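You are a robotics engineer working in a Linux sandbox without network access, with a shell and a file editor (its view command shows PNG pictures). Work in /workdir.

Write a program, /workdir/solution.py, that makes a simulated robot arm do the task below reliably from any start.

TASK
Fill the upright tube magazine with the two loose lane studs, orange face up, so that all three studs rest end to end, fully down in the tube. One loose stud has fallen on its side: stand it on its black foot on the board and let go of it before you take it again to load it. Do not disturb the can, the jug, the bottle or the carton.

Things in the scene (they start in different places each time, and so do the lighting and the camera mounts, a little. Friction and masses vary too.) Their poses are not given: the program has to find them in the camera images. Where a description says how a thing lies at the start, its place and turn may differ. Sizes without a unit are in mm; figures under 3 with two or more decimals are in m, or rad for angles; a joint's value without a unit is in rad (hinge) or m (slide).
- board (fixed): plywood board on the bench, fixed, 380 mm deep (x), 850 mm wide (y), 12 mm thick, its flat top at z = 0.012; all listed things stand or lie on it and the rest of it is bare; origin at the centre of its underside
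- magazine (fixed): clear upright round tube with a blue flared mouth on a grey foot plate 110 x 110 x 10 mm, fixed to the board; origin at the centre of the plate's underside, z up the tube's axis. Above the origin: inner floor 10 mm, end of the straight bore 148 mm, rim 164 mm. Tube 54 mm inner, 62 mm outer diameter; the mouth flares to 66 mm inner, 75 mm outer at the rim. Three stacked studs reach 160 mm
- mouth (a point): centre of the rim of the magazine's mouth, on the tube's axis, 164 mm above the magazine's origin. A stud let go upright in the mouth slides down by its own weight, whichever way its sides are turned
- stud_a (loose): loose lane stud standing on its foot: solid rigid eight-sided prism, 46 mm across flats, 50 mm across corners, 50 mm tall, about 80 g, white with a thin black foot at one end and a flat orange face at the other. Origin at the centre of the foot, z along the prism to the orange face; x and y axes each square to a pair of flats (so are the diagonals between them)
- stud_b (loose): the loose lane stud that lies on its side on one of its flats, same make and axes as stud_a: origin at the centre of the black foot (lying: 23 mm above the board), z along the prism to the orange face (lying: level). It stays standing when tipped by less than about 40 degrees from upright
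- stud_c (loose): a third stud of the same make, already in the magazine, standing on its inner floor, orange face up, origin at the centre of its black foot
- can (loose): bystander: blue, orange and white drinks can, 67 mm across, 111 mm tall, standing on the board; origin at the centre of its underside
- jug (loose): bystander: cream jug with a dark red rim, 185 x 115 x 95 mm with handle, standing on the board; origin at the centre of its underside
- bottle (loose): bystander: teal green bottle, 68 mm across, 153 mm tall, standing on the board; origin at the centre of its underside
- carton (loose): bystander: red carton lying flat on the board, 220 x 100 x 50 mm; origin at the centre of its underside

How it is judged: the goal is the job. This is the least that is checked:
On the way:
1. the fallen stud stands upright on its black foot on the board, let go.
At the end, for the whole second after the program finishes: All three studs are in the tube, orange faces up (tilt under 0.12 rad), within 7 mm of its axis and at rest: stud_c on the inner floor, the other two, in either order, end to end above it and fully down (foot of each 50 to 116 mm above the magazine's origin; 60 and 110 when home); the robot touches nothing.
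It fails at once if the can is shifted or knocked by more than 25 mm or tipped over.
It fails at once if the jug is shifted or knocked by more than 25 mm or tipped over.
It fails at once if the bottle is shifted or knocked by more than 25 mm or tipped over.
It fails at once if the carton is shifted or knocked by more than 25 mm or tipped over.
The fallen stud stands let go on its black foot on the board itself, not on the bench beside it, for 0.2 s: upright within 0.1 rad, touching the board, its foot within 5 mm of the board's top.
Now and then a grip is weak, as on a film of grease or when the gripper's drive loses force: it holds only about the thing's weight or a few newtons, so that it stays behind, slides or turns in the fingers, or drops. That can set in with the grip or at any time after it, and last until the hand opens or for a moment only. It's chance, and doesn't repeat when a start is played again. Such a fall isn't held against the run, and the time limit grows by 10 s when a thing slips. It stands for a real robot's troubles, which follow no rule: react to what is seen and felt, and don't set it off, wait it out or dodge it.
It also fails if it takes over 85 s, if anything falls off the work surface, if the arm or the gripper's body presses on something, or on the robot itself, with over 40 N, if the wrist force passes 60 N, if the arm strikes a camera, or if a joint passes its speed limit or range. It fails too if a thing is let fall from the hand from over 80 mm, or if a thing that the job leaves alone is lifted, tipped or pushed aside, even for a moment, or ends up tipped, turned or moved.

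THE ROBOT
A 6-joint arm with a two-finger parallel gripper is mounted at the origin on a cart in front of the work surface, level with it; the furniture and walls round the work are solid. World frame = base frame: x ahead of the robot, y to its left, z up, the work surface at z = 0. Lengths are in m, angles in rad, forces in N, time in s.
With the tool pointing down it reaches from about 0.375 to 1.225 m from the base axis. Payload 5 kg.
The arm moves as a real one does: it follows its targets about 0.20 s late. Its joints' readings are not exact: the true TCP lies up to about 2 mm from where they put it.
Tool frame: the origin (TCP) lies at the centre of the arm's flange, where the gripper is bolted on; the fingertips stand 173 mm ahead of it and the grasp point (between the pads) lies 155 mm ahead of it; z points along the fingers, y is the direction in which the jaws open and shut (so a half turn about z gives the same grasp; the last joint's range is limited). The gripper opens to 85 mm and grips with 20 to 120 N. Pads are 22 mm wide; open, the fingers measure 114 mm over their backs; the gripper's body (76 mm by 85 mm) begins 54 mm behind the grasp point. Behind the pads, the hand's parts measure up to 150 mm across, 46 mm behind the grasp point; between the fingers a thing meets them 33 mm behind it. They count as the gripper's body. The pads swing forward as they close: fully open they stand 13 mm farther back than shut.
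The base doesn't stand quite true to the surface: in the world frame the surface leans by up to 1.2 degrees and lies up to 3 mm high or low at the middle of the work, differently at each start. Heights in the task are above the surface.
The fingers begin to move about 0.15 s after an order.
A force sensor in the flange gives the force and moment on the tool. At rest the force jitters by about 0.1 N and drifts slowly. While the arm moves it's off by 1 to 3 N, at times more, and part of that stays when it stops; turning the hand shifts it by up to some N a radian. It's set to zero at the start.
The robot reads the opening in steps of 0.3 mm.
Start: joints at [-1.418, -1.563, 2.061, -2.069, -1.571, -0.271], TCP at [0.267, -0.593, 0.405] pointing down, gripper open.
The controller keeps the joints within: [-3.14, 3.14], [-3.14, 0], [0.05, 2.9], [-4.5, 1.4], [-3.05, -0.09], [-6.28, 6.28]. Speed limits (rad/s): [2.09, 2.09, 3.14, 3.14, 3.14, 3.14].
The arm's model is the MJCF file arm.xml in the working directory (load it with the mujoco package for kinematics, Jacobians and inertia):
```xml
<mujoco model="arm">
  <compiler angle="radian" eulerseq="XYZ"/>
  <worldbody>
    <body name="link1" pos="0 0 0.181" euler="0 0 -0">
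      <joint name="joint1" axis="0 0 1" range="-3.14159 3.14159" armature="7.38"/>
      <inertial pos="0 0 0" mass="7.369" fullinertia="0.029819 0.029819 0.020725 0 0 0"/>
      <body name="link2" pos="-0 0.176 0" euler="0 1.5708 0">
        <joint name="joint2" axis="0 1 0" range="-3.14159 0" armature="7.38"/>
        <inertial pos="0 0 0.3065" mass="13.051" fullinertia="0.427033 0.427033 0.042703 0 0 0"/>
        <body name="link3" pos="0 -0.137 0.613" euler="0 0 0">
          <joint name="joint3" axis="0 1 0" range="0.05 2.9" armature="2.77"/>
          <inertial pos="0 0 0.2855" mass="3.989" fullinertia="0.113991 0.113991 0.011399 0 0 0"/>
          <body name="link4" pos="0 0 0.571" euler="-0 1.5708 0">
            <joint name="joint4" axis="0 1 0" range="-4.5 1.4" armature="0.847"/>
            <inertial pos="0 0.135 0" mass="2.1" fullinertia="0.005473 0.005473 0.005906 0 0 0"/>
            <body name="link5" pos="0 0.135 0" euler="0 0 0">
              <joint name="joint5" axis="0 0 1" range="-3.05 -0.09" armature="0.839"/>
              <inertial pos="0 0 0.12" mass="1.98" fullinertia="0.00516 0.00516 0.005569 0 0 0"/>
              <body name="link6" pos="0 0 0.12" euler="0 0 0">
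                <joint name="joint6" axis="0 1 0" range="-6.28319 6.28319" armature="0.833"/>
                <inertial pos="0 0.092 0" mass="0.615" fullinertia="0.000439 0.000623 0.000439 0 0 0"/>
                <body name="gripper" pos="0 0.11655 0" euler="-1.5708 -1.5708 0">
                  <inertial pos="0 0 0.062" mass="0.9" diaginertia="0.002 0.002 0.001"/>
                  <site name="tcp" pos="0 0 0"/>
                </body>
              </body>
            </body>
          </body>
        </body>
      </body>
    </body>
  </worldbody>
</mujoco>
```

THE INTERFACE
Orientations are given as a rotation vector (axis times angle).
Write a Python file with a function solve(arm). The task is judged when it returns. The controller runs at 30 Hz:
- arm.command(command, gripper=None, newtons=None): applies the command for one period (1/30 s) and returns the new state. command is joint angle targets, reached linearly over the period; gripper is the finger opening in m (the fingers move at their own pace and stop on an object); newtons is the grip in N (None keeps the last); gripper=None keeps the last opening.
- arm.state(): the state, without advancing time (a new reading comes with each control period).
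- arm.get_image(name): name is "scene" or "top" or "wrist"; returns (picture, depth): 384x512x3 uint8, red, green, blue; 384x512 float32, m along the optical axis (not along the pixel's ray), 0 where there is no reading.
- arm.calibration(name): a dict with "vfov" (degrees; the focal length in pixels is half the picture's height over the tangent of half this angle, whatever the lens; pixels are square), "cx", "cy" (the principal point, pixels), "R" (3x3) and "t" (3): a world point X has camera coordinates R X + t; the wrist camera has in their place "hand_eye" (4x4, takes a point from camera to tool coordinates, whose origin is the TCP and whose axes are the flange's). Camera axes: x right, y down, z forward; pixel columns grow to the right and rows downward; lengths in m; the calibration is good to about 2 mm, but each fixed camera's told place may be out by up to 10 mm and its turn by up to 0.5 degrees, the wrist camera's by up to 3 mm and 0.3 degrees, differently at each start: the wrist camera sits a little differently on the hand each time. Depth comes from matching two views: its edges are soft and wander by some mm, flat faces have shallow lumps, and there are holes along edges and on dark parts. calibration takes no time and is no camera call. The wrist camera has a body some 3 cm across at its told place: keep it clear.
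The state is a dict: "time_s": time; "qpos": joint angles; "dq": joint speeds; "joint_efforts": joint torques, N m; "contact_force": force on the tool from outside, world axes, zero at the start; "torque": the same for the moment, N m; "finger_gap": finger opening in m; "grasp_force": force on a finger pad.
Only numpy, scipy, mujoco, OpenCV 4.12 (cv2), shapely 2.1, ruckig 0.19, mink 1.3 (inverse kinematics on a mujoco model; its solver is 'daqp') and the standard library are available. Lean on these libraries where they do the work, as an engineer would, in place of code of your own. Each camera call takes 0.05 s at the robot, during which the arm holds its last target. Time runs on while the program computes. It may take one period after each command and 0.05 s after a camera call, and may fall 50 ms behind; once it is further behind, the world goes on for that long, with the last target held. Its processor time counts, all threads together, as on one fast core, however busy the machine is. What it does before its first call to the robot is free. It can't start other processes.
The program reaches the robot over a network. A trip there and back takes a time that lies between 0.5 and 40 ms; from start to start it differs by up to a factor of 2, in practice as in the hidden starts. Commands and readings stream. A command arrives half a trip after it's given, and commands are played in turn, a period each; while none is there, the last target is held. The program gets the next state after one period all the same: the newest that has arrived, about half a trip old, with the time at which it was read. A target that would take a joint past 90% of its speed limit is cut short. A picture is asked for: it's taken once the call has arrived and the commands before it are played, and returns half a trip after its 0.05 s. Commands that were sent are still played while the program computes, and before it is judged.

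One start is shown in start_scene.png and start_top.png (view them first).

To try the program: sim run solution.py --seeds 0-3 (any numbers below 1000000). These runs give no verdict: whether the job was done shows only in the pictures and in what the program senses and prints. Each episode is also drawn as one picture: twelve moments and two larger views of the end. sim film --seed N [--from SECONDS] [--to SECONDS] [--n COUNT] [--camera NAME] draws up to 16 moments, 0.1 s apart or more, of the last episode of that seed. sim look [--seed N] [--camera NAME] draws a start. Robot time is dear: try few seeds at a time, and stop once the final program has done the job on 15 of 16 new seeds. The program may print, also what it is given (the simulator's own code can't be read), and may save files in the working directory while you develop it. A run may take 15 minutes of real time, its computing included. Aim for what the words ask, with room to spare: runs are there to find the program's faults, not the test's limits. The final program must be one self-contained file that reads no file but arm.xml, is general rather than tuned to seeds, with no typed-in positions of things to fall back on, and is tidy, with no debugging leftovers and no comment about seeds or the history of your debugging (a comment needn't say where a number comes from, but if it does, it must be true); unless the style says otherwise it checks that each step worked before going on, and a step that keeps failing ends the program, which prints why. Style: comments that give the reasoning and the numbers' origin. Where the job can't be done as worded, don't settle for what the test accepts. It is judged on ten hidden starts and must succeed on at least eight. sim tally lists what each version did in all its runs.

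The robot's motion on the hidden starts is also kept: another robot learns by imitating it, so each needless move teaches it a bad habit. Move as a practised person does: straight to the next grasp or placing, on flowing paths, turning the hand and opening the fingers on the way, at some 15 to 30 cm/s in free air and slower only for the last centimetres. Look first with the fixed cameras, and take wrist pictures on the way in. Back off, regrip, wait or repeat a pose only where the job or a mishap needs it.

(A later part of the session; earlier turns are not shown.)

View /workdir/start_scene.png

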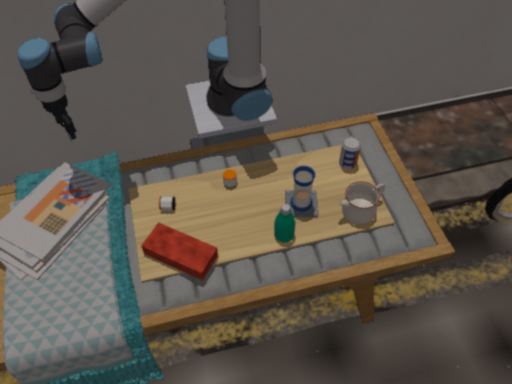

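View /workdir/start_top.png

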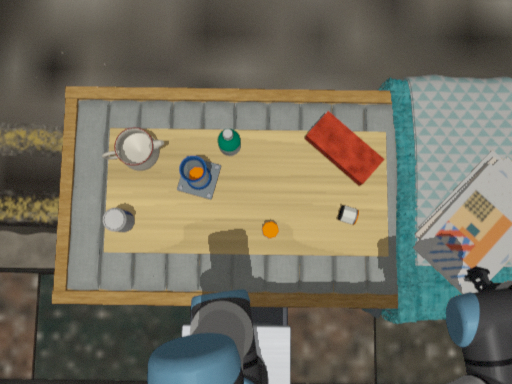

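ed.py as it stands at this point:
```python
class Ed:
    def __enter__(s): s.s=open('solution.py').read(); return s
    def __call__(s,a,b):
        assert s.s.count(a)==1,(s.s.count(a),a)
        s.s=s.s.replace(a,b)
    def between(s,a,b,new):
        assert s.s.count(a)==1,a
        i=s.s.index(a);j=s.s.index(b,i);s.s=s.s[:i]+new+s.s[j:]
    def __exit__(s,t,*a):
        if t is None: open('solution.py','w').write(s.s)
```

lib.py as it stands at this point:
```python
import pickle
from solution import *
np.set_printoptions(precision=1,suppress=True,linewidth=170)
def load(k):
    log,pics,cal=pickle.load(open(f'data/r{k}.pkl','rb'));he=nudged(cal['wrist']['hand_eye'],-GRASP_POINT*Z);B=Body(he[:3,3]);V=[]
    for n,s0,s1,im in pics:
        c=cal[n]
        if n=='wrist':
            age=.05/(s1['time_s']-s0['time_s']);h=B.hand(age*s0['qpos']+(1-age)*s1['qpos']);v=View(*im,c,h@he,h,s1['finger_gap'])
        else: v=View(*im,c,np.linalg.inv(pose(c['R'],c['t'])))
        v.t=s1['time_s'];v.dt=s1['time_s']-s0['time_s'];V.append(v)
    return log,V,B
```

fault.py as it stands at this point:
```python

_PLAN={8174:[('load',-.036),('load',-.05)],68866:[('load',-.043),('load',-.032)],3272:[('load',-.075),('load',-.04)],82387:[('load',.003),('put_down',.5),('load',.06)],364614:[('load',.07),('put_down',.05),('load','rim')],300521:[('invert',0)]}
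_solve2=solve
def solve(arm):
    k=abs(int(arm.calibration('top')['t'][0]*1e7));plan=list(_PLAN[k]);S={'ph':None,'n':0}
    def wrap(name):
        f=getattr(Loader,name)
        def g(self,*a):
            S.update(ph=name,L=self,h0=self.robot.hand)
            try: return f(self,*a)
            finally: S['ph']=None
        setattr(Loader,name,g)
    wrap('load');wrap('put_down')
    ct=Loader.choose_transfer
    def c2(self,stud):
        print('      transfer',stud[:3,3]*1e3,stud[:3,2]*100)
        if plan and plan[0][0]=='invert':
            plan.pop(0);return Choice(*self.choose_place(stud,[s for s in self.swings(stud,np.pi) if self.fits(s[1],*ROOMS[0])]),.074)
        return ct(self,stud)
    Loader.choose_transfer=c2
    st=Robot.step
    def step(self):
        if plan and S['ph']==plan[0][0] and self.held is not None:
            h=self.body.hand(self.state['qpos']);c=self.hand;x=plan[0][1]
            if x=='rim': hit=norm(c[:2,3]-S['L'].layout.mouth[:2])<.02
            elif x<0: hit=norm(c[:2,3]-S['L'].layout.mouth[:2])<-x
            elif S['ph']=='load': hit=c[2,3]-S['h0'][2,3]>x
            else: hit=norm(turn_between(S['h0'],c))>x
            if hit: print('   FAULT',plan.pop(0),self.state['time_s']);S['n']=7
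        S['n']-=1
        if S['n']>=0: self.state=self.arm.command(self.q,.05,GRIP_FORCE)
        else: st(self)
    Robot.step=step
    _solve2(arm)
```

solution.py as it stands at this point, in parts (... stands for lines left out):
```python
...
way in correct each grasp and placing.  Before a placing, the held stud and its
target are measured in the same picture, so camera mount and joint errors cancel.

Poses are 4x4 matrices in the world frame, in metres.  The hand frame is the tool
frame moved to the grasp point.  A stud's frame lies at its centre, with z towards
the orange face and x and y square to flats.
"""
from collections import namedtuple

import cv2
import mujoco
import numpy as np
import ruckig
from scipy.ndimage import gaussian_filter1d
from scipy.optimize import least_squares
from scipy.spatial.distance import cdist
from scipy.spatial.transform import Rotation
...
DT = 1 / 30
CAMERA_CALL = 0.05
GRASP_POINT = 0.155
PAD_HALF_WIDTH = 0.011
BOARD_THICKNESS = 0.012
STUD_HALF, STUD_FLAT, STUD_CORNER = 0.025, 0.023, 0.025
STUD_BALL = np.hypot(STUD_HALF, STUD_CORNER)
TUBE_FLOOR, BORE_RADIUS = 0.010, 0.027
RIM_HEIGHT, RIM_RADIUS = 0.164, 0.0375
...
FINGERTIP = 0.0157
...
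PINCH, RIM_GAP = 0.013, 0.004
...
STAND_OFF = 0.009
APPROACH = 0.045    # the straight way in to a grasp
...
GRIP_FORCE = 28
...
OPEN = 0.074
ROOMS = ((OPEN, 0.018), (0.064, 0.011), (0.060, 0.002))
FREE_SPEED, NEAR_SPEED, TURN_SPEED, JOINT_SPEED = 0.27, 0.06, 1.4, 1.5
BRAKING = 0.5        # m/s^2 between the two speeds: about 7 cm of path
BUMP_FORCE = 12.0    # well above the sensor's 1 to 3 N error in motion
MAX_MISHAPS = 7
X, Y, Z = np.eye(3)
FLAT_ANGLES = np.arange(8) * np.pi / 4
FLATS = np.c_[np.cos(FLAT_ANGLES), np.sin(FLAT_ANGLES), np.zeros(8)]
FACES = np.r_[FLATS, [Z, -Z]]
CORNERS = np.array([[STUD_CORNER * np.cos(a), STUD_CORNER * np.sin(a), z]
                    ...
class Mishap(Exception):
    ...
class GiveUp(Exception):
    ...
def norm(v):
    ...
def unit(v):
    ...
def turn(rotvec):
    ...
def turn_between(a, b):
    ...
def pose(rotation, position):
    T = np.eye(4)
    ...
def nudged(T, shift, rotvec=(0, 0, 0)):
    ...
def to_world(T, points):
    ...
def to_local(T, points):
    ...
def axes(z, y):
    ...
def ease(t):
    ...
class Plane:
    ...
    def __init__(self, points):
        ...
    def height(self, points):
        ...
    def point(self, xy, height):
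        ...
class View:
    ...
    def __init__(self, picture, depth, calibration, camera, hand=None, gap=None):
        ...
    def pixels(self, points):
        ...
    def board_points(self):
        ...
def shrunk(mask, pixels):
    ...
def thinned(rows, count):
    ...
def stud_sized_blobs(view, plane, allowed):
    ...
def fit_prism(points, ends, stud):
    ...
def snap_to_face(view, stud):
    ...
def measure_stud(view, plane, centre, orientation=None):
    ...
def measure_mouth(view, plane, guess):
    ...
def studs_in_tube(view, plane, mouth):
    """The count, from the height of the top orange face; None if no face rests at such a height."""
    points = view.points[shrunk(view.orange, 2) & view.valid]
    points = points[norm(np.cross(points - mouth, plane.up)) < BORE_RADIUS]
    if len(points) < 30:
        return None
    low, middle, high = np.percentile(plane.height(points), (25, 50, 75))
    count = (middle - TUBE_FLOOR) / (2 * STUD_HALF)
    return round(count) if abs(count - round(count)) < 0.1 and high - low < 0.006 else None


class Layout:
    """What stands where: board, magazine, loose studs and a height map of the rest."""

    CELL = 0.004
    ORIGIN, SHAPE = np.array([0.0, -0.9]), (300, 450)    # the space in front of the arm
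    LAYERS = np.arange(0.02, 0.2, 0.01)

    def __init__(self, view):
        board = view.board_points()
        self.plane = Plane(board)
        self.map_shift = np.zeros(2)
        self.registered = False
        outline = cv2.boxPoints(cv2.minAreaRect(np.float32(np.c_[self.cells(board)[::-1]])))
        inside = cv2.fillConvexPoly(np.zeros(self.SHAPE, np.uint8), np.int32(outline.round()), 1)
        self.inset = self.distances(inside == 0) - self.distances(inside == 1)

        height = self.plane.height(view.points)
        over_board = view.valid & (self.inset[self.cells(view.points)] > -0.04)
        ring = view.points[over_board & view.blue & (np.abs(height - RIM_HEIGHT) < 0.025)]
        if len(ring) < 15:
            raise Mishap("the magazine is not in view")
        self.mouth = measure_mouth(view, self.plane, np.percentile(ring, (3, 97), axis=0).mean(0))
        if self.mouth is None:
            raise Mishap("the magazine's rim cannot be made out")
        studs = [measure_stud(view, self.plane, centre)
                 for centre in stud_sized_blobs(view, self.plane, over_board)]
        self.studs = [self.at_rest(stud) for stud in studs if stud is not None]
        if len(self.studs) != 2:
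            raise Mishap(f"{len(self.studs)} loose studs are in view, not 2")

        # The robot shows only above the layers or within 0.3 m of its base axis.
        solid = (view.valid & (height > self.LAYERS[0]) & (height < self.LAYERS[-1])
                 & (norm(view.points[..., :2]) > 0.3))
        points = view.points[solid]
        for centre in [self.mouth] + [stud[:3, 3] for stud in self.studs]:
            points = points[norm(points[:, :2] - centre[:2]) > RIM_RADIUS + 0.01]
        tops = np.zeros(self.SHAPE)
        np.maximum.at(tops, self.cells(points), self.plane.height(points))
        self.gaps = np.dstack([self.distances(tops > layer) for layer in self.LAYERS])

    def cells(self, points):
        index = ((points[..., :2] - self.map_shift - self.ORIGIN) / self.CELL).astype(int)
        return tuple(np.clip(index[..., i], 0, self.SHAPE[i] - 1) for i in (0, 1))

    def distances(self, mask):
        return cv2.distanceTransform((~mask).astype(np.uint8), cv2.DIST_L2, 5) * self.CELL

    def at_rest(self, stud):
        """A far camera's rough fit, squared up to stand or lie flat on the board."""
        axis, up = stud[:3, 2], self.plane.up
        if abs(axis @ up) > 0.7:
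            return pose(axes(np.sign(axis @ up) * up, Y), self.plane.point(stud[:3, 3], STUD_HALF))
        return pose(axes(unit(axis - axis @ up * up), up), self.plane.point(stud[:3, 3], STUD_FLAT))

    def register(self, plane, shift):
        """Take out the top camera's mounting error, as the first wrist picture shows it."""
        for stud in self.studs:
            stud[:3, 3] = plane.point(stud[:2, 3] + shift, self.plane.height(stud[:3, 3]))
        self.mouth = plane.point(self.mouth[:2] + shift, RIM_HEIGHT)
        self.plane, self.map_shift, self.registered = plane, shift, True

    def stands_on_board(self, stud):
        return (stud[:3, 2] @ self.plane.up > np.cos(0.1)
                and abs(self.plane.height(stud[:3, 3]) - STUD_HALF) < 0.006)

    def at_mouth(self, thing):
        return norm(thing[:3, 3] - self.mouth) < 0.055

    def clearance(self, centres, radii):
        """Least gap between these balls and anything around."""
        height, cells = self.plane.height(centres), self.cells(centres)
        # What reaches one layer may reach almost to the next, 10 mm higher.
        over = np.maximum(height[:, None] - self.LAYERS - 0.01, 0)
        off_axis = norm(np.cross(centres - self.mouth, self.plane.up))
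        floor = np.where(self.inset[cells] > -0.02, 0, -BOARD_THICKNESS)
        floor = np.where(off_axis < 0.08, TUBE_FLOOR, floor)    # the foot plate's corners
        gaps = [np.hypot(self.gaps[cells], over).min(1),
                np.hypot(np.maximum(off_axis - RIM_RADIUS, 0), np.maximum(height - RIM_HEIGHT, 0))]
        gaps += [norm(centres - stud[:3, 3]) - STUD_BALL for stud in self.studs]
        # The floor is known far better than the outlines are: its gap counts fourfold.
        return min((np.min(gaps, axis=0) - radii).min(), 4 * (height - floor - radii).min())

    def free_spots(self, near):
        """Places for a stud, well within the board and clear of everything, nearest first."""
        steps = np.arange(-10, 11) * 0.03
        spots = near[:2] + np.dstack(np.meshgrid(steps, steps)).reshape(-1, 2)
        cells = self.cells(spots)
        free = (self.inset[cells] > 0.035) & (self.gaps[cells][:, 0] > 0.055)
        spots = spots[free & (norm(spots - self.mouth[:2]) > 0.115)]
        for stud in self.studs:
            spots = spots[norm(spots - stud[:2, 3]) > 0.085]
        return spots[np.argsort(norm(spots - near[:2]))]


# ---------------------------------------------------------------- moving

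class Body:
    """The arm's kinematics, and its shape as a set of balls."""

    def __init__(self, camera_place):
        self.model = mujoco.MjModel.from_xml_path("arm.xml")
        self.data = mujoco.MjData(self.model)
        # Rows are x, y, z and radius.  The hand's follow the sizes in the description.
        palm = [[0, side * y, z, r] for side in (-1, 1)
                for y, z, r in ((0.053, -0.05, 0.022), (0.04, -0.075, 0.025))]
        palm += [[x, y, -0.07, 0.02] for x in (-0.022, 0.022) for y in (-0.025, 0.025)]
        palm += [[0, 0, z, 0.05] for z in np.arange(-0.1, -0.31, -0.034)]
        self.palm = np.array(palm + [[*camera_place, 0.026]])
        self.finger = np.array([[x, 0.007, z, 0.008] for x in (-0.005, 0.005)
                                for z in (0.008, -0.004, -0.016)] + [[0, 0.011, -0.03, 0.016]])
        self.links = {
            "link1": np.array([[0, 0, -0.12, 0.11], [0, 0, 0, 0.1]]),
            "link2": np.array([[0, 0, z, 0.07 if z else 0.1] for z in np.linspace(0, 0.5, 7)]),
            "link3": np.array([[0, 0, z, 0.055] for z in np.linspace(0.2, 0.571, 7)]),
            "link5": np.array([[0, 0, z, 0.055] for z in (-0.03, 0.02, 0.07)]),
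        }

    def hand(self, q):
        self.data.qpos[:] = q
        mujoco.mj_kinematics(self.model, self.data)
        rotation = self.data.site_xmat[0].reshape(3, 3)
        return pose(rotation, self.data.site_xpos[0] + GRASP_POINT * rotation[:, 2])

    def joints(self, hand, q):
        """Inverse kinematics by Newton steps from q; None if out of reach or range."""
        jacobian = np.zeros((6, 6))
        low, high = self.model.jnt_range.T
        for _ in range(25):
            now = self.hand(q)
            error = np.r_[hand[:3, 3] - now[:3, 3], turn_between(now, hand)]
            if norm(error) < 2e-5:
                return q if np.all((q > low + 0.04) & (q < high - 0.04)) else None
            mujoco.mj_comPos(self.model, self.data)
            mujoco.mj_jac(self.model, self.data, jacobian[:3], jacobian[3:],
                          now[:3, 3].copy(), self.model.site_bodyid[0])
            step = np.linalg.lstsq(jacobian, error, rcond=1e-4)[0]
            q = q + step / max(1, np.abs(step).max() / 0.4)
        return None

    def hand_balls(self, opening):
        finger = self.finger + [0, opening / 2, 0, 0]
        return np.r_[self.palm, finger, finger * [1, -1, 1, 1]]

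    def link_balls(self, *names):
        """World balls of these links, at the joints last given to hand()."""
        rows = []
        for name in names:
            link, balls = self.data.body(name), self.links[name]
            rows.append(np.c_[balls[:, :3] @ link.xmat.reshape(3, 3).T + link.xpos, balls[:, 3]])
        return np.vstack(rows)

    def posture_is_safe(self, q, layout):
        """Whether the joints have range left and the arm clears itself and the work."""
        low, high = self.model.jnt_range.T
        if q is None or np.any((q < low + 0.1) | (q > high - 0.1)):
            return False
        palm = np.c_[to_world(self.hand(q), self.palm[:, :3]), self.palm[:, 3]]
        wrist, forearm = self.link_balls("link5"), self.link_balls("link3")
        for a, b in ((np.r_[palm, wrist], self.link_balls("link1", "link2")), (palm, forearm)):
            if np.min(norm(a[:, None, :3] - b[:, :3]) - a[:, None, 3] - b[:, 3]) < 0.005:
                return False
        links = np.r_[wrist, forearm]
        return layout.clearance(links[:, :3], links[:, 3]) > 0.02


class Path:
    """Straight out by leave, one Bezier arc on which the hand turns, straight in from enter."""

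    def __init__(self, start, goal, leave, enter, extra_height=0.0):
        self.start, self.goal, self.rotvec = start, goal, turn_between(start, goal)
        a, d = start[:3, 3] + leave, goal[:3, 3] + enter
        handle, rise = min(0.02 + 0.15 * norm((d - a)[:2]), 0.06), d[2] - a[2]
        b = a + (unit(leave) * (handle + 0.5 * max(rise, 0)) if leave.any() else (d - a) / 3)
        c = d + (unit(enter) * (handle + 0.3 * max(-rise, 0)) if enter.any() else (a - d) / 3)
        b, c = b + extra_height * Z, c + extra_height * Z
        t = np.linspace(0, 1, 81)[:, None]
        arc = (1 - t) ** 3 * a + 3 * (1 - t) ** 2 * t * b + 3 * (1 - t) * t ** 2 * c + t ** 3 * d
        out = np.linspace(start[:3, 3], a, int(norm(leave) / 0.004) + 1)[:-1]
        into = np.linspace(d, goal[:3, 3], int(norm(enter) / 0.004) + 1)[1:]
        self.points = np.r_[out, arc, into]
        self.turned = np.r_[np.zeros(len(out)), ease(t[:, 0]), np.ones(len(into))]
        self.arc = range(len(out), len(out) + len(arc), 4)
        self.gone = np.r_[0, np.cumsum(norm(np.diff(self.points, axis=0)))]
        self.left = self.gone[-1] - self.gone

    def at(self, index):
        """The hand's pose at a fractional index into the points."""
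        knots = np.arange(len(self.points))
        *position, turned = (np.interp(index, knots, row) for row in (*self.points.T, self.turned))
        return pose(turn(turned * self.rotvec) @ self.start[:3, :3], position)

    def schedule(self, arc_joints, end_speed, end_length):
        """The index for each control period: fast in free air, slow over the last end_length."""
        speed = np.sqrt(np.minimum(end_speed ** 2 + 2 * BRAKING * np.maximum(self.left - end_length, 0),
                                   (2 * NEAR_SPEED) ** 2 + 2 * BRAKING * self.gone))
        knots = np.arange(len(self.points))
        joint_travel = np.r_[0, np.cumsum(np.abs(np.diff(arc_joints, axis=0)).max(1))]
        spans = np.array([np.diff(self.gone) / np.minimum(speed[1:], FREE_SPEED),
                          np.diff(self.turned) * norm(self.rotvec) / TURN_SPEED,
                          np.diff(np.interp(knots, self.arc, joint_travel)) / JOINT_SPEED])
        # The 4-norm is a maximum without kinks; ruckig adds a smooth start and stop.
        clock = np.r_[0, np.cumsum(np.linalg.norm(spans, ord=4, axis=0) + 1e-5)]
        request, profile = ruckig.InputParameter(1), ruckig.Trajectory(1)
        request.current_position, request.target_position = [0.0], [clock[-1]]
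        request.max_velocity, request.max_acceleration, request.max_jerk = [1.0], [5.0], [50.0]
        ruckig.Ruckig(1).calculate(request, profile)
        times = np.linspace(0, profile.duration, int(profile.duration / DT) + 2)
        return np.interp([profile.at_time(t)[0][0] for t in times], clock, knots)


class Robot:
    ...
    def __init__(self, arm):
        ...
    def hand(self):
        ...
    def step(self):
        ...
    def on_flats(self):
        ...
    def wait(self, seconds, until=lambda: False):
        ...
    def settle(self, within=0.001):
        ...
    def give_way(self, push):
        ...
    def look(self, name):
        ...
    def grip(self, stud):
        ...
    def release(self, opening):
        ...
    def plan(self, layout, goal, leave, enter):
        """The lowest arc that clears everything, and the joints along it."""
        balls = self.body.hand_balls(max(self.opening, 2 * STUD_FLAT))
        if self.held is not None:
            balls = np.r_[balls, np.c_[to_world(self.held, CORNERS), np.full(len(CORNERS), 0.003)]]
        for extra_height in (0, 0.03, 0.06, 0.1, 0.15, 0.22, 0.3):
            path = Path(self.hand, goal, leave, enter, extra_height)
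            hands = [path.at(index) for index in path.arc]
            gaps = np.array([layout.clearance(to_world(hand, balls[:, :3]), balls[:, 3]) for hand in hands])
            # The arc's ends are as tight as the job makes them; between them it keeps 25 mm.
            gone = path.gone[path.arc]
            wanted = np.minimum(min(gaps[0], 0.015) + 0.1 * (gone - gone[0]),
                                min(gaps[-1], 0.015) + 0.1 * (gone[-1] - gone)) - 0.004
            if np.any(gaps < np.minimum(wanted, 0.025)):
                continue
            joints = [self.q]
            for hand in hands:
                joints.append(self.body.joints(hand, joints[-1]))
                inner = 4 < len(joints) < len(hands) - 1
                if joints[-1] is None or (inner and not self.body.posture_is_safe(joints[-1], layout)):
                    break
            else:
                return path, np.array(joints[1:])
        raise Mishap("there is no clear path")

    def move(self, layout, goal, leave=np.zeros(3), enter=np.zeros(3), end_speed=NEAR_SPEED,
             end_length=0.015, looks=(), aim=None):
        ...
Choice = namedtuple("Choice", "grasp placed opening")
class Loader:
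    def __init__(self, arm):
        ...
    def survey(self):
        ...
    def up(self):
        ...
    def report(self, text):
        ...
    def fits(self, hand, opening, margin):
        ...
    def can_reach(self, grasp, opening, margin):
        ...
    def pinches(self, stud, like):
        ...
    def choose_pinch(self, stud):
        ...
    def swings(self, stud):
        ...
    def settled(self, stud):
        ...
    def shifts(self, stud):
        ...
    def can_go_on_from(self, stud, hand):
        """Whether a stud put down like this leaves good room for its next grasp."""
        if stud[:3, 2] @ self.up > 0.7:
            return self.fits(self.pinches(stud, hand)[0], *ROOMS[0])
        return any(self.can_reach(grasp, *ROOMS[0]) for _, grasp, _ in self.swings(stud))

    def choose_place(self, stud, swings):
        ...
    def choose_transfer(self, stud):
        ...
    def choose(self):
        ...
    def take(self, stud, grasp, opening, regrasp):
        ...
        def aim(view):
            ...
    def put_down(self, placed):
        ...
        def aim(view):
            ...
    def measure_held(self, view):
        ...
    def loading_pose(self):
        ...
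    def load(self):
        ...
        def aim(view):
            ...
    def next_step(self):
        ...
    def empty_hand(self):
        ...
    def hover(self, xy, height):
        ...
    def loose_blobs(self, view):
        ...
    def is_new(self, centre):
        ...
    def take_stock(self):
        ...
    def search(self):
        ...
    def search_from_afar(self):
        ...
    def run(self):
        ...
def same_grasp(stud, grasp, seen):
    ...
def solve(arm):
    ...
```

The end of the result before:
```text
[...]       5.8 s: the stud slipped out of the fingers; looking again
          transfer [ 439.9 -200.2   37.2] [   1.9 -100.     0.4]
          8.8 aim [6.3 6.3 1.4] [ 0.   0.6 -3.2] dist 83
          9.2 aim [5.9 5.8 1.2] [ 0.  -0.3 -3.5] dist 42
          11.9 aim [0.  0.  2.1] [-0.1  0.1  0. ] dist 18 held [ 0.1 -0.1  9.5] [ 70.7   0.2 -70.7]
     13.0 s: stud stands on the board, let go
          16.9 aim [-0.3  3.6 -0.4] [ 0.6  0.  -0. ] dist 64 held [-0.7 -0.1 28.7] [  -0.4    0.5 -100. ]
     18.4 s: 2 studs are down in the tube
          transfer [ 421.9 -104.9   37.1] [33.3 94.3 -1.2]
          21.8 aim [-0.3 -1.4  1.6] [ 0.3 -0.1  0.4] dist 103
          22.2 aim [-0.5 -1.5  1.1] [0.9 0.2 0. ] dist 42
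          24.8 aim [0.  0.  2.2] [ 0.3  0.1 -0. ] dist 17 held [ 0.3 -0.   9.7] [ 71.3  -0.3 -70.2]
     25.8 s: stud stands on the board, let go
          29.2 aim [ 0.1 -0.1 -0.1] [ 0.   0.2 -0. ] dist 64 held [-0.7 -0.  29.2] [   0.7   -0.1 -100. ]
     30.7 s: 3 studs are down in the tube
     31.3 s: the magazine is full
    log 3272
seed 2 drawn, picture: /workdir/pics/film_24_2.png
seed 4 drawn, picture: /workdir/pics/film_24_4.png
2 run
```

```bash
cd /workdir; sed 's/^mode=sys/cp=Loader.choose_place\ndef c2(s,st,sw):\n    r=cp(s,st,sw);print("   ",st[:3,3],st[:3,2],len(sw),r and (r[0][:3,2],r[1][:3,3],r[1][:3,2]),[s.robot.body.joints(g,s.robot.q) for _,g,_ in sw][:1]);return r\nLoader.choose_place=c2\nmode=sys/' off.py > off2.py; for k in 134 210 93 9 195 157 206 238; do python off2.py any $k $((k+1)) | head -4; done
```

```text
    [0.54 0.03 0.04] [-0.19  0.98  0.  ] 0 None []
    [0.54 0.03 0.04] [-0.19  0.98  0.  ] 0 None []
    [0.54 0.03 0.04] [-0.19  0.98  0.  ] 26 (array([-0.01, -0.  , -1.  ]), array([0.54, 0.  , 0.04]), array([-0.19,  0.98,  0.  ])) [array([-0.27, -1.46,  2.41, -2.51, -1.58,  1.12])]
    [0.54 0.   0.04] [-0.19  0.98  0.  ] 1 None [array([-0.12, -1.39,  2.45, -2.76, -1.97,  1.24])]
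    [ 0.61 -0.06  0.04] [0.74 0.67 0.01] 0 None []
    [ 0.61 -0.06  0.04] [0.74 0.67 0.01] 0 None []
    [ 0.61 -0.06  0.04] [0.74 0.67 0.01] 35 (array([ 0.18, -0.18, -0.97]), array([ 0.58, -0.06,  0.04]), array([0.74, 0.67, 0.01])) [array([-0.4 , -1.36,  2.31, -2.52, -1.55,  2.01])]
    [ 0.58 -0.06  0.04] [0.74 0.67 0.01] 1 None [array([-0.25, -1.29,  2.2 , -2.23, -1.9 ,  2.2 ])]
    [ 0.56 -0.03  0.03] [ 0.    0.02 -1.  ] 3 (array([-0.37,  0.18, -0.91]), array([ 0.56, -0.06,  0.03]), array([0.89, 0.45, 0.01])) [array([-0.38, -1.3 ,  2.17, -2.02, -1.55,  3.16])]
    [ 0.56 -0.06  0.03] [0.89 0.45 0.01] 1 None [array([-0.29, -1.29,  2.2 , -2.16, -1.84,  2.43])]
    [ 0.56 -0.06  0.03] [0.89 0.45 0.01] 1 None [array([-0.29, -1.29,  2.2 , -2.16, -1.84,  2.43])]
    [ 0.56 -0.06  0.03] [0.89 0.45 0.01] 34 (array([ 0.  ,  0.02, -1.  ]), array([ 0.56, -0.06,  0.03]), array([0.89, 0.45, 0.01])) [array([-0.43, -1.41,  2.4 , -2.56, -1.56,  2.25])]
    [0.46 0.07 0.03] [-0.17  0.99  0.01] 0 None []
    [0.46 0.07 0.03] [-0.17  0.99  0.01] 2 (array([ 0.05, -0.4 , -0.92]), array([0.46, 0.07, 0.03]), array([ 0.02, -0.  ,  1.  ])) [array([ 0.02, -1.45,  2.55, -2.71, -1.98,  1.41])]
9 there is no clear path 0 lie [0.46 0.07] a 1.7 dm 0.140 gap 0.087 T 0.0 cpu 0.1 v 0.0 [-0.09 -1.7   2.18 -2.06 -1.57  1.06]
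any Counter({('there is no clear path', 0): 1})
    [0.39 0.2  0.04] [ 0.31 -0.95  0.01] 0 None []
    [0.39 0.2  0.04] [ 0.31 -0.95  0.01] 2 (array([-0.11,  0.39, -0.92]), array([0.42, 0.05, 0.04]), array([-0.02,  0.  ,  1.  ])) [array([-0.2 , -1.64,  2.62, -2.35, -1.21, -2.14])]
195 there is no clear path 0 lie [0.39 0.2 ] a -1.3 dm 0.136 gap 0.115 T 0.0 cpu 0.1 v 0.0 [-0.11 -1.78  2.23 -2.02 -1.57  1.03]
any Counter({('there is no clear path', 0): 1})
157 there is no clear path 0 up [ 0.67 -0.07] a -1.9 dm 0.203 gap 0.038 T 1.9 cpu 0.1 v 1.0 [-0.38 -1.29  2.17 -2.45 -1.56  1.53]
any Counter({('there is no clear path', 0): 1})
    [0.4  0.24 0.04] [-0.64  0.77  0.01] 0 None []
    [0.4  0.24 0.04] [-0.64  0.77  0.01] 0 None []
    [0.4  0.24 0.04] [-0.64  0.77  0.01] 0 None []
    [0.4  0.24 0.04] [-0.64  0.77  0.01] 0 None []
    [0.57 0.24 0.04] [ 0.54  0.84 -0.01] 0 None []
    [0.57 0.24 0.04] [ 0.54  0.84 -0.01] 0 None []
    [0.57 0.24 0.04] [ 0.54  0.84 -0.01] 0 None []
    [0.57 0.24 0.04] [ 0.54  0.84 -0.01] 0 None []
```

```bash
cd /workdir; python - <<'E'
from ed import Ed
with Ed() as r:
    r("        return any(self.can_reach(grasp, *ROOMS[0]) for _, grasp, _ in self.swings(stud))","        # The two most upright grasps alone will not do: they lean farthest at the placing.\n        return sum(self.can_reach(grasp, *ROOMS[0]) for _, grasp, _ in self.swings(stud)) > 2")
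    r("from collections import namedtuple\n","from collections import namedtuple\nfrom itertools import product\n")
    r('''straight in from enter."""

    def __init__(self, start, goal, leave, enter, extra_height=0.0):''','''straight in from enter.

    To get round things, extra_height raises the arc and stretch lengthens the straight parts.
    """

    def __init__(self, start, goal, leave, enter, extra_height, stretch):''')
    r("        a, d = start[:3, 3] + leave,","        first, last = int(norm(leave) / 0.004), int(norm(enter) / 0.004)\n        leave, enter = (way + stretch * unit(way) if way.any() else way for way in (leave, enter))\n        a, d = start[:3, 3] + leave,")
    r("        self.arc = range(len(out), len(out) + len(arc), 4)\n","        # Indices to check for collisions; the straight parts as asked are the caller's concern.\n        self.checks = np.linspace(first, len(self.points) - 1 - last, 31 if stretch else 21).astype(int)\n")
    r.s=r.s.replace("self.arc,","self.checks,").replace("path.arc","path.checks").replace("arc_joints","checked_joints")
    r('''        for extra_height in (0, 0.03, 0.06, 0.1, 0.15, 0.22, 0.3):
            path = Path(self.hand, goal, leave, enter, extra_height)''','''        for margin, stretch, extra_height in product((0.025, 0.008), (0, 0.1), (0, 0.03, 0.06, 0.1, 0.15, 0.22)):
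            path = Path(self.hand, goal, leave, enter, extra_height, stretch)''')
    r("between them it keeps 25 mm.","between them it keeps the margin.")
    r("np.minimum(wanted, 0.025)","np.minimum(wanted, margin)")
E
export OPENBLAS_NUM_THREADS=1; python off.py nom 0 150 > o1 & python off.py any 0 150 > o2 & python off.py any 150 300 > o3 & wait; tail -1 o1; cat o2 o3 | cut -c1-220
python - <<'E'
s=open('/workdir/fault.py').read()
s=s.replace("8174:[('load',-.036),('load',-.05)],68866:[('load',-.043),('load',-.032)],3272:[('load',-.075),('load',-.04)]","8174:[('load',-.048)],68866:[('load',-.048)],3272:[('load',-.055)]")
open('/workdir/fault.py','w').write(s)
E
cat solution.py devtail.py fault.py > devf.py; sim run devf.py --seeds 0,2,4
```

```text
nom Counter({('ok', 1): 139, ('ok', 2): 9, ('there is no clear path', 1): 2})
91 there is no room to grasp a loose stud 0 lie [0.47 0.23] a 2.5 dm 0.089 gap 0.041 T 0.0 cpu 0.1 v 0.0 [-0.11 -1.78  2.23 -2.02 -1.57  1.03]
121 there is no room to grasp a loose stud 0 lie [0.47 0.23] a 0.5 dm 0.108 gap 0.042 T 0.0 cpu 0.1 v 0.0 [-0.09 -1.7   2.18 -2.06 -1.57  1.06]
138 there is no room to grasp a loose stud 0 lie [0.64 0.04] a 2.8 dm 0.075 gap 0.030 T 0.0 cpu 0.1 v 0.0 [-0.2  -1.65  2.13 -2.05 -1.57  0.94]
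any Counter({('ok', 2): 64, ('ok', 1): 49, ('ok', 0): 31, ('ok', 3): 3, ('there is no room to grasp a loose stud', 0): 3})
170 there is no room to grasp a loose stud 0 lie [0.71 0.25] a 2.9 dm 0.180 gap 0.030 T 0.0 cpu 0.1 v 0.0 [-0.2  -1.65  2.13 -2.05 -1.57  0.94]
184 there is no room to grasp a loose stud 0 lie [0.62 0.21] a -1.6 dm 0.092 gap 0.041 T 0.0 cpu 0.1 v 0.0 [ 0.01 -1.74  2.19 -2.03 -1.57  1.16]
206 there is no clear path 0 lie [0.4  0.24] a 2.3 dm 0.108 gap 0.058 T 2.4 cpu 0.2 v 1.2 [ 0.07 -1.62  2.7  -2.84 -1.42  2.53]
218 there is no room to grasp a loose stud 0 lie [0.58 0.21] a 0.9 dm 0.108 gap 0.048 T 0.0 cpu 0.1 v 0.0 [-0.2  -1.65  2.13 -2.05 -1.57  0.94]
240 there is no clear path 2 down [ 0.37 -0.18] a -0.5 dm 0.443 gap 0.250 T 10.2 cpu 0.5 v 1.6 [-0.57 -0.89  2.8  -4.36 -1.86  0.24]
258 there is no room to grasp a loose stud 0 lie [0.68 0.18] a -2.4 dm 0.106 gap 0.031 T 0.0 cpu 0.1 v 0.0 [-0.2  -1.65  2.13 -2.05 -1.57  0.94]
268 there is no room to grasp a loose stud 0 lie [0.55 0.29] a 0.6 dm 0.130 gap 0.035 T 0.0 cpu 0.1 v 0.0 [-0.12 -1.75  2.23 -2.05 -1.57  1.03]
279 there is no clear path 1 lie [ 0.42 -0.22] a -1.1 dm 0.392 gap 0.184 T 6.0 cpu 0.5 v 1.5 [-0.61 -0.88  2.79 -4.34 -1.97  0.36]
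280 there is no clear path 0 lie [0.62 0.19] a 1.7 dm 0.102 gap 0.056 T 1.9 cpu 0.6 v 0.7 [ 0.02 -1.31  2.23 -2.48 -1.56  1.46]
any Counter({('ok', 2): 57, ('ok', 1): 56, ('ok', 0): 26, ('there is no room to grasp a loose stud', 0): 5, ('ok', 3): 2, ('there is no clear path', 0): 2, ('there is no clear path', 2): 1, ('there is no clear path', 1):
seed 0: ran (39.13 s, 0.44 s of it while the program computed)
  peaks (forces smoothed over 0.04 s; joint_speed as a share of its limit): {'wrist_N': 8.43, 'joint_speed': 0.41}
  printed:
          2.2 aim [-3.3 -1.  -0.4] [ 0.3 -0.5 16.1] dist 103
          2.6 aim [-3.7 -1.1 -0.4] [ 0.3 -0.5 15.4] dist 43
       FAULT ('load', -0.048) 5.4667
      6.0 s: the stud slipped out of the fingers; looking again
          transfer [426.1  -5.   39.9] [-63.1 -77.6  -0.7]
          11.4 aim [ 0.3 -2.9  1.3] [-0.4 -0.2  0.5] dist 101
          11.8 aim [-0.  -2.7  0.7] [ 0.1 -0.6  0.1] dist 42
          14.4 aim [ 0.   0.  -1.1] [ 0.2 -0.3 -0. ] dist 22 held [ 0.3  1.  10.1] [ 79.3  -0.2 -60.9]
     15.5 s: stud stands on the board, let go
          19.0 aim [ 5.   1.6 -0.2] [0.  0.5 0. ] dist 64 held [ 0.9  0.8 26.4] [  -0.2    1.  -100. ]
     20.4 s: 2 studs are down in the tube
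          transfer [720.2 179.6  40.9] [-53.  -84.7  -3.4]
          23.4 aim [ 2.8 -0.7 -1.5] [-0.6  0.8 -0.3] dist 91
          23.8 aim [ 2.2 -0.1  0.1] [-0.4  0.6  0.3] dist 40
          27.2 aim [ 0.   0.  -0.6] [ 0.  -0.   0.1] dist 22 held [0.2 0.9 9.5] [-100.    -0.2    1.8]
     28.3 s: stud laid down for a better grasp
          transfer [541.   89.2  39.6] [-52.7 -84.9  -1.8]
          31.7 aim [ 0.  0. -0.] [-0.2 -0.3 -0. ] dist 20 held [-0.6  0.7 10.3] [-60.2   0.6 -79.8]
     32.7 s: stud stands on the board, let go
          35.7 aim [-3.6 -4.8 -0. ] [-0.2 -0.2 -0. ] dist 61 held [ 0.2  0.7 28.2] [   0.5    0.8 -100. ]
     37.2 s: 3 studs are down in the tube
     37.8 s: the magazine is full
    log 8174
seed 2: ran (18.84 s, 0.19 s of it while the program computed)
  peaks (forces smoothed over 0.04 s; joint_speed as a share of its limit): {'wrist_N': 7.16, 'joint_speed': 0.44}
  printed:
          2.5 aim [-7.8 -1.9 -3.1] [-0.2 -0.1 18.8] dist 101
          3.0 aim [-9.5 -4.  -2.9] [-0.2 -0.1 19.2] dist 40
       FAULT ('load', -0.048) 5.225
      5.8 s: the stud slipped out of the fingers; looking again
          transfer [544.9 -60.6  32.3] [ 44.  -89.8  -1.1]
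          8.1 aim [-0.2  1.6  2.8] [-0.7  0.4  2. ] dist 97
          8.5 aim [0.3 1.4 3.1] [-0.3  0.4  2.1] dist 42
          11.2 aim [-0.  -0.   3.5] [0.8 0.2 0. ] dist 16 held [ 1.6  0.5 15.1] [ 69.7  -0.3 -71.7]
     12.3 s: stud stands on the board, let go
          15.4 aim [-0.2  0.   1.9] [-0.  -0.1 -0. ] dist 64 held [-1.8  0.5 26.3] [   0.1   -0.2 -100. ]
     16.9 s: 3 studs are down in the tube
     17.5 s: the magazine is full
    log 68866
    weak [10.2, 10.3, 15.8, 15.9]
seed 4: ran (36.61 s, 0.46 s of it while the program computed)
  peaks (forces smoothed over 0.04 s; joint_speed as a share of its limit): {'wrist_N': 8.03, 'joint_speed': 0.42}
  printed:
          2.5 aim [ 6.6 -7.9  5.2] [ 0.2 -0.3 -1.9] dist 94
          2.9 aim [ 6.6 -7.6  5.5] [ 0.2 -0.3 -2.6] dist 40
       FAULT ('load', -0.055) 5.2083
      5.8 s: the stud slipped out of the fingers; looking again
          transfer [ 440.  -200.3   37.2] [   1.9 -100.     0.4]
          8.8 aim [6.2 6.4 1.4] [-0.1  0.7 -3. ] dist 83
          9.2 aim [5.9 5.8 1.5] [ 0.   0.2 -3.5] dist 42
          11.8 aim [0.  0.  2.6] [ 3.  0. -0.] dist 16 held [ 3.4 -0.1 12.9] [ 66.8  -0.  -74.4]
     12.9 s: stud stands on the board, let go
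          16.5 aim [-0.2  4.1 -0.4] [-0.1 -0.2  0. ] dist 65 held [-0.9  0.  28.6] [  -0.1    0.3 -100. ]
     18.0 s: 2 studs are down in the tube
          transfer [487.1  -6.   36.2] [17.8 98.4 -0.3]
          19.5 aim [ 0.2  1.2 -0.1] [-0.4 -0.3  0.4] dist 105
          19.9 aim [0.1 0.1 0.1] [-0.5  0.   0.3] dist 41
          21.6 aim [0.  0.  0.8] [ 0.2  0.1 -0.1] dist 20 held [0.4 0.  9.5] [-100.     0.2    0.5]
     22.7 s: stud laid down for a better grasp
          transfer [487.   -6.1  36.1] [-26.2  96.5  -1.3]
          25.3 aim [ 0.1 -0.4 -0.1] [ 1.2 -0.6 -0.1] dist 63
          26.2 aim [-0.  -0.2  1.1] [0.8 0.3 0.1] dist 38
          28.8 aim [0.  0.  2.5] [ 0.3 -0.1 -0. ] dist 18 held [ 0.1 -0.1  9.6] [ 87.2   0.4 -48.9]
     29.9 s: stud stands on the board, let go
          33.2 aim [-0.1 -0.7  0.1] [-0.  -0.3  0. ] dist 64 held [-0.3 -0.1 29.9] [   0.2    0.6 -100. ]
     34.7 s: 3 studs are down in the tube
     35.3 s: the magazine is full
    log 3272
seed 0 drawn, picture: /workdir/pics/film_27_0.png
seed 2 drawn, picture: /workdir/pics/film_27_2.png
seed 4 drawn, picture: /workdir/pics/film_27_4.png
3 run
```

```bash
cd /workdir; grep clear o1; python - <<'E'
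from ed import Ed
with Ed() as r:
    r('''    def posture_is_safe(self, q, layout):
        """Whether the joints have range left and the arm clears itself and the work."""''','''    def posture_is_safe(self, q, layout, spare=1.0):
        """Whether the joints have range left and the arm clears itself and the work.

        spare scales the margins: goals keep more than the paths between them need.
        """''')
    r("(q < low + 0.1) | (q > high - 0.1)","(q < low + 0.14 * spare) | (q > high - 0.14 * spare)")
    r("- b[:, 3]) < 0.005:","- b[:, 3]) < 0.02 * spare:")
    r("links[:, 3]) > 0.02","links[:, 3]) > 0.04 * spare")
    r('''                inner = 4 < len(joints) < len(hands) - 1
                if joints[-1] is None or (inner and not self.body.posture_is_safe(joints[-1], layout)):''','''                if not self.body.posture_is_safe(joints[-1], layout, spare=0.45):''')
    r("looks=(), aim=None):","looks=(), aim=None, landing=False):")
    r('''rest of the path is blended.
''','''rest of the path is blended.  A landing
        ends early if the held stud meets the board.
''')
    r('''            if norm(push) > BUMP_FORCE:''','''            left = np.interp(tick, ticks, lefts)
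            if landing and not looks and push[2] > TOUCH_FORCE:
                self.give_way(push)
                return
            if norm(push) > BUMP_FORCE:''')
    r('''resistance")
            left = np.interp(tick, ticks, lefts)
''','''resistance")
''')
    r("BUMP_FORCE = 12.0    # well above","TOUCH_FORCE, BUMP_FORCE = 7.0, 12.0    # well above")
    r("looks=(0.014,), aim=aim)","looks=(0.014,), aim=aim, landing=True)")
E
export OPENBLAS_NUM_THREADS=1; python off.py nom 0 150 > o1 & python off.py nom 150 300 > o4 & python off.py any 0 150 > o2 & python off.py any 150 300 > o3 & wait; cat o1 o4 o2 o3 | cut -c1-250
cat > t8.py <<'E'
from lib import *
import glob
for f in glob.glob('data/r*.pkl'):
    log=pickle.load(open(f,'rb'))[0];z=np.zeros(3);n=0;m=[]
    for q,g,s in log:
        n=n+1 if g==0 else 0
        if 0<n<25: z=s['contact_force']
        p=s['contact_force']-z;z=z+.05*p;m.append((norm(p),p[2],q[2]))
    print(f,np.max(m,0).round(2).tolist())
E
python t8.py
```

```text
21 there is no clear path 1 lie [ 0.42 -0.09] a -0.7 dm 0.208 gap 0.161 T 10.9 cpu 0.4 v 1.5 [-0.22 -0.92  2.8  -4.12 -2.24  0.67]
104 there is no clear path 1 lie [ 0.43 -0.2 ] a -1.1 dm 0.437 gap 0.194 T 12.3 cpu 0.6 v 1.5 [-0.55 -0.9   2.8  -4.3  -2.    0.36]
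nom Counter({('ok', 1): 139, ('ok', 2): 9, ('there is no clear path', 1): 2})
3 ok 2 lie [ 0.53 -0.31] a -1.7 dm 0.477 gap 0.068 T 18.4 cpu 0.5 v 1.3 [-0.02 -1.7   2.29 -2.18 -1.57  1.68]
30 ok 2 lie [ 0.53 -0.03] a -0.9 dm 0.212 gap 0.090 T 15.5 cpu 0.4 v 1.5 [ 0.01 -1.75  2.32 -2.13 -1.57  0.9 ]
53 ok 2 lie [ 0.57 -0.23] a -1.9 dm 0.312 gap 0.073 T 17.1 cpu 0.4 v 1.3 [-0.19 -1.69  2.3  -2.18 -1.55  2.63]
55 ok 2 lie [ 0.57 -0.06] a -0.7 dm 0.185 gap 0.087 T 15.7 cpu 0.4 v 1.5 [-0.11 -1.52  2.12 -2.18 -1.55  0.64]
71 ok 2 lie [ 0.54 -0.27] a -2.4 dm 0.388 gap 0.072 T 17.5 cpu 0.5 v 1.2 [-0.11 -1.52  2.12 -2.18 -1.55  2.3 ]
73 ok 2 lie [0.41 0.  ] a -2.2 dm 0.231 gap 0.178 T 16.7 cpu 0.5 v 1.3 [-0.   -1.6   2.22 -2.17 -1.57  2.18]
74 ok 2 lie [ 0.52 -0.35] a -1.1 dm 0.461 gap 0.065 T 17.5 cpu 0.4 v 1.5 [-0.13 -1.58  2.19 -2.18 -1.55  0.99]
85 ok 2 lie [ 0.52 -0.29] a -1.5 dm 0.372 gap 0.074 T 16.1 cpu 0.4 v 1.5 [-0.19 -1.69  2.3  -2.18 -1.55  1.36]
92 ok 2 lie [ 0.4  -0.09] a -2.4 dm 0.283 gap 0.226 T 16.9 cpu 0.5 v 1.3 [-0.02 -1.65  2.27 -2.17 -1.57  2.4 ]
106 ok 2 lie [0.42 0.05] a -2.2 dm 0.193 gap 0.209 T 15.0 cpu 1.0 v 1.2 [-0.13 -1.58  2.19 -2.18 -1.55  1.66]
128 ok 2 lie [ 0.49 -0.32] a -1.4 dm 0.548 gap 0.076 T 18.1 cpu 0.5 v 1.5 [ 0.1  -1.65  2.24 -2.16 -1.56  1.51]
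139 ok 2 lie [0.42 0.04] a -2.3 dm 0.164 gap 0.191 T 16.6 cpu 0.7 v 1.2 [-0.02 -1.7   2.29 -2.18 -1.57  1.45]
nom Counter({('ok', 1): 138, ('ok', 2): 12})
169 ok 2 lie [ 0.56 -0.27] a -2.1 dm 0.441 gap 0.064 T 18.0 cpu 0.4 v 1.2 [-0.   -1.6   2.22 -2.17 -1.57  2.12]
186 ok 2 lie [ 0.6  -0.24] a -1.6 dm 0.340 gap 0.070 T 16.0 cpu 0.8 v 1.4 [-0.13 -1.58  2.19 -2.18 -1.55  1.44]
194 ok 2 lie [ 0.61 -0.23] a -1.9 dm 0.331 gap 0.067 T 17.2 cpu 0.4 v 1.2 [-0.13 -1.58  2.19 -2.18 -1.55  1.81]
243 ok 2 lie [ 0.6  -0.23] a -1.9 dm 0.405 gap 0.068 T 17.8 cpu 0.6 v 1.2 [-0.02 -1.7   2.29 -2.18 -1.57  1.88]
256 ok 2 lie [ 0.5  -0.29] a -1.9 dm 0.519 gap 0.077 T 17.5 cpu 0.4 v 1.2 [ 0.1  -1.65  2.24 -2.16 -1.56  1.95]
268 ok 2 lie [0.53 0.01] a -1.2 dm 0.151 gap 0.080 T 15.4 cpu 0.4 v 1.3 [-0.02 -1.65  2.27 -2.17 -1.57  1.15]
289 ok 2 lie [ 0.57 -0.02] a -0.8 dm 0.196 gap 0.073 T 16.0 cpu 0.5 v 1.5 [-0.   -1.6   2.22 -2.17 -1.57  0.8 ]
nom Counter({('ok', 1): 143, ('ok', 2): 7})
45 ok 2 down [0.55 0.18] a 2.0 dm 0.106 gap 0.054 T 17.1 cpu 1.1 v 1.7 [-0.19 -1.69  2.3  -2.18 -1.55  5.36]
91 there is no room to grasp a loose stud 0 lie [0.47 0.23] a 2.5 dm 0.089 gap 0.041 T 0.0 cpu 0.1 v 0.0 [-0.11 -1.78  2.23 -2.02 -1.57  1.03]
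121 there is no room to grasp a loose stud 0 lie [0.47 0.23] a 0.5 dm 0.108 gap 0.042 T 0.0 cpu 0.1 v 0.0 [-0.09 -1.7   2.18 -2.06 -1.57  1.06]
138 there is no room to grasp a loose stud 0 lie [0.64 0.04] a 2.8 dm 0.075 gap 0.030 T 0.0 cpu 0.1 v 0.0 [-0.2  -1.65  2.13 -2.05 -1.57  0.94]
any Counter({('ok', 2): 64, ('ok', 1): 48, ('ok', 0): 31, ('ok', 3): 4, ('there is no room to grasp a loose stud', 0): 3})
170 there is no room to grasp a loose stud 0 lie [0.71 0.25] a 2.9 dm 0.180 gap 0.030 T 0.0 cpu 0.1 v 0.0 [-0.2  -1.65  2.13 -2.05 -1.57  0.94]
184 there is no room to grasp a loose stud 0 lie [0.62 0.21] a -1.6 dm 0.092 gap 0.041 T 0.0 cpu 0.1 v 0.0 [ 0.01 -1.74  2.19 -2.03 -1.57  1.16]
206 there is no clear path 0 lie [0.4  0.24] a 2.3 dm 0.108 gap 0.058 T 2.4 cpu 0.5 v 1.2 [ 0.07 -1.62  2.7  -2.84 -1.42  2.53]
218 there is no room to grasp a loose stud 0 lie [0.58 0.21] a 0.9 dm 0.108 gap 0.048 T 0.0 cpu 0.1 v 0.0 [-0.2  -1.65  2.13 -2.05 -1.57  0.94]
258 there is no room to grasp a loose stud 0 lie [0.68 0.18] a -2.4 dm 0.106 gap 0.031 T 0.0 cpu 0.1 v 0.0 [-0.2  -1.65  2.13 -2.05 -1.57  0.94]
268 there is no room to grasp a loose stud 0 lie [0.55 0.29] a 0.6 dm 0.130 gap 0.035 T 0.0 cpu 0.1 v 0.0 [-0.12 -1.75  2.23 -2.05 -1.57  1.03]
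280 there is no clear path 0 lie [0.62 0.19] a 1.7 dm 0.102 gap 0.056 T 1.9 cpu 0.4 v 0.7 [ 0.02 -1.31  2.23 -2.48 -1.56  1.46]
any Counter({('ok', 2): 61, ('ok', 1): 54, ('ok', 0): 26, ('there is no room to grasp a loose stud', 0): 5, ('ok', 3): 2, ('there is no clear path', 0): 2})
data/r3272.pkl [4.32, 3.1, 2.66]
data/r300521.pkl [4.78, 4.73, 2.75]
data/r14485.pkl [6.25, 4.99, 2.46]
data/r82387.pkl [11.7, 8.88, 2.77]
data/r8174.pkl [8.14, 6.66, 2.79]
data/r27462.pkl [6.69, 3.11, 2.64]
data/r68866.pkl [4.45, 3.14, 2.58]
data/r364614.pkl [33.44, 32.46, 2.78]
```

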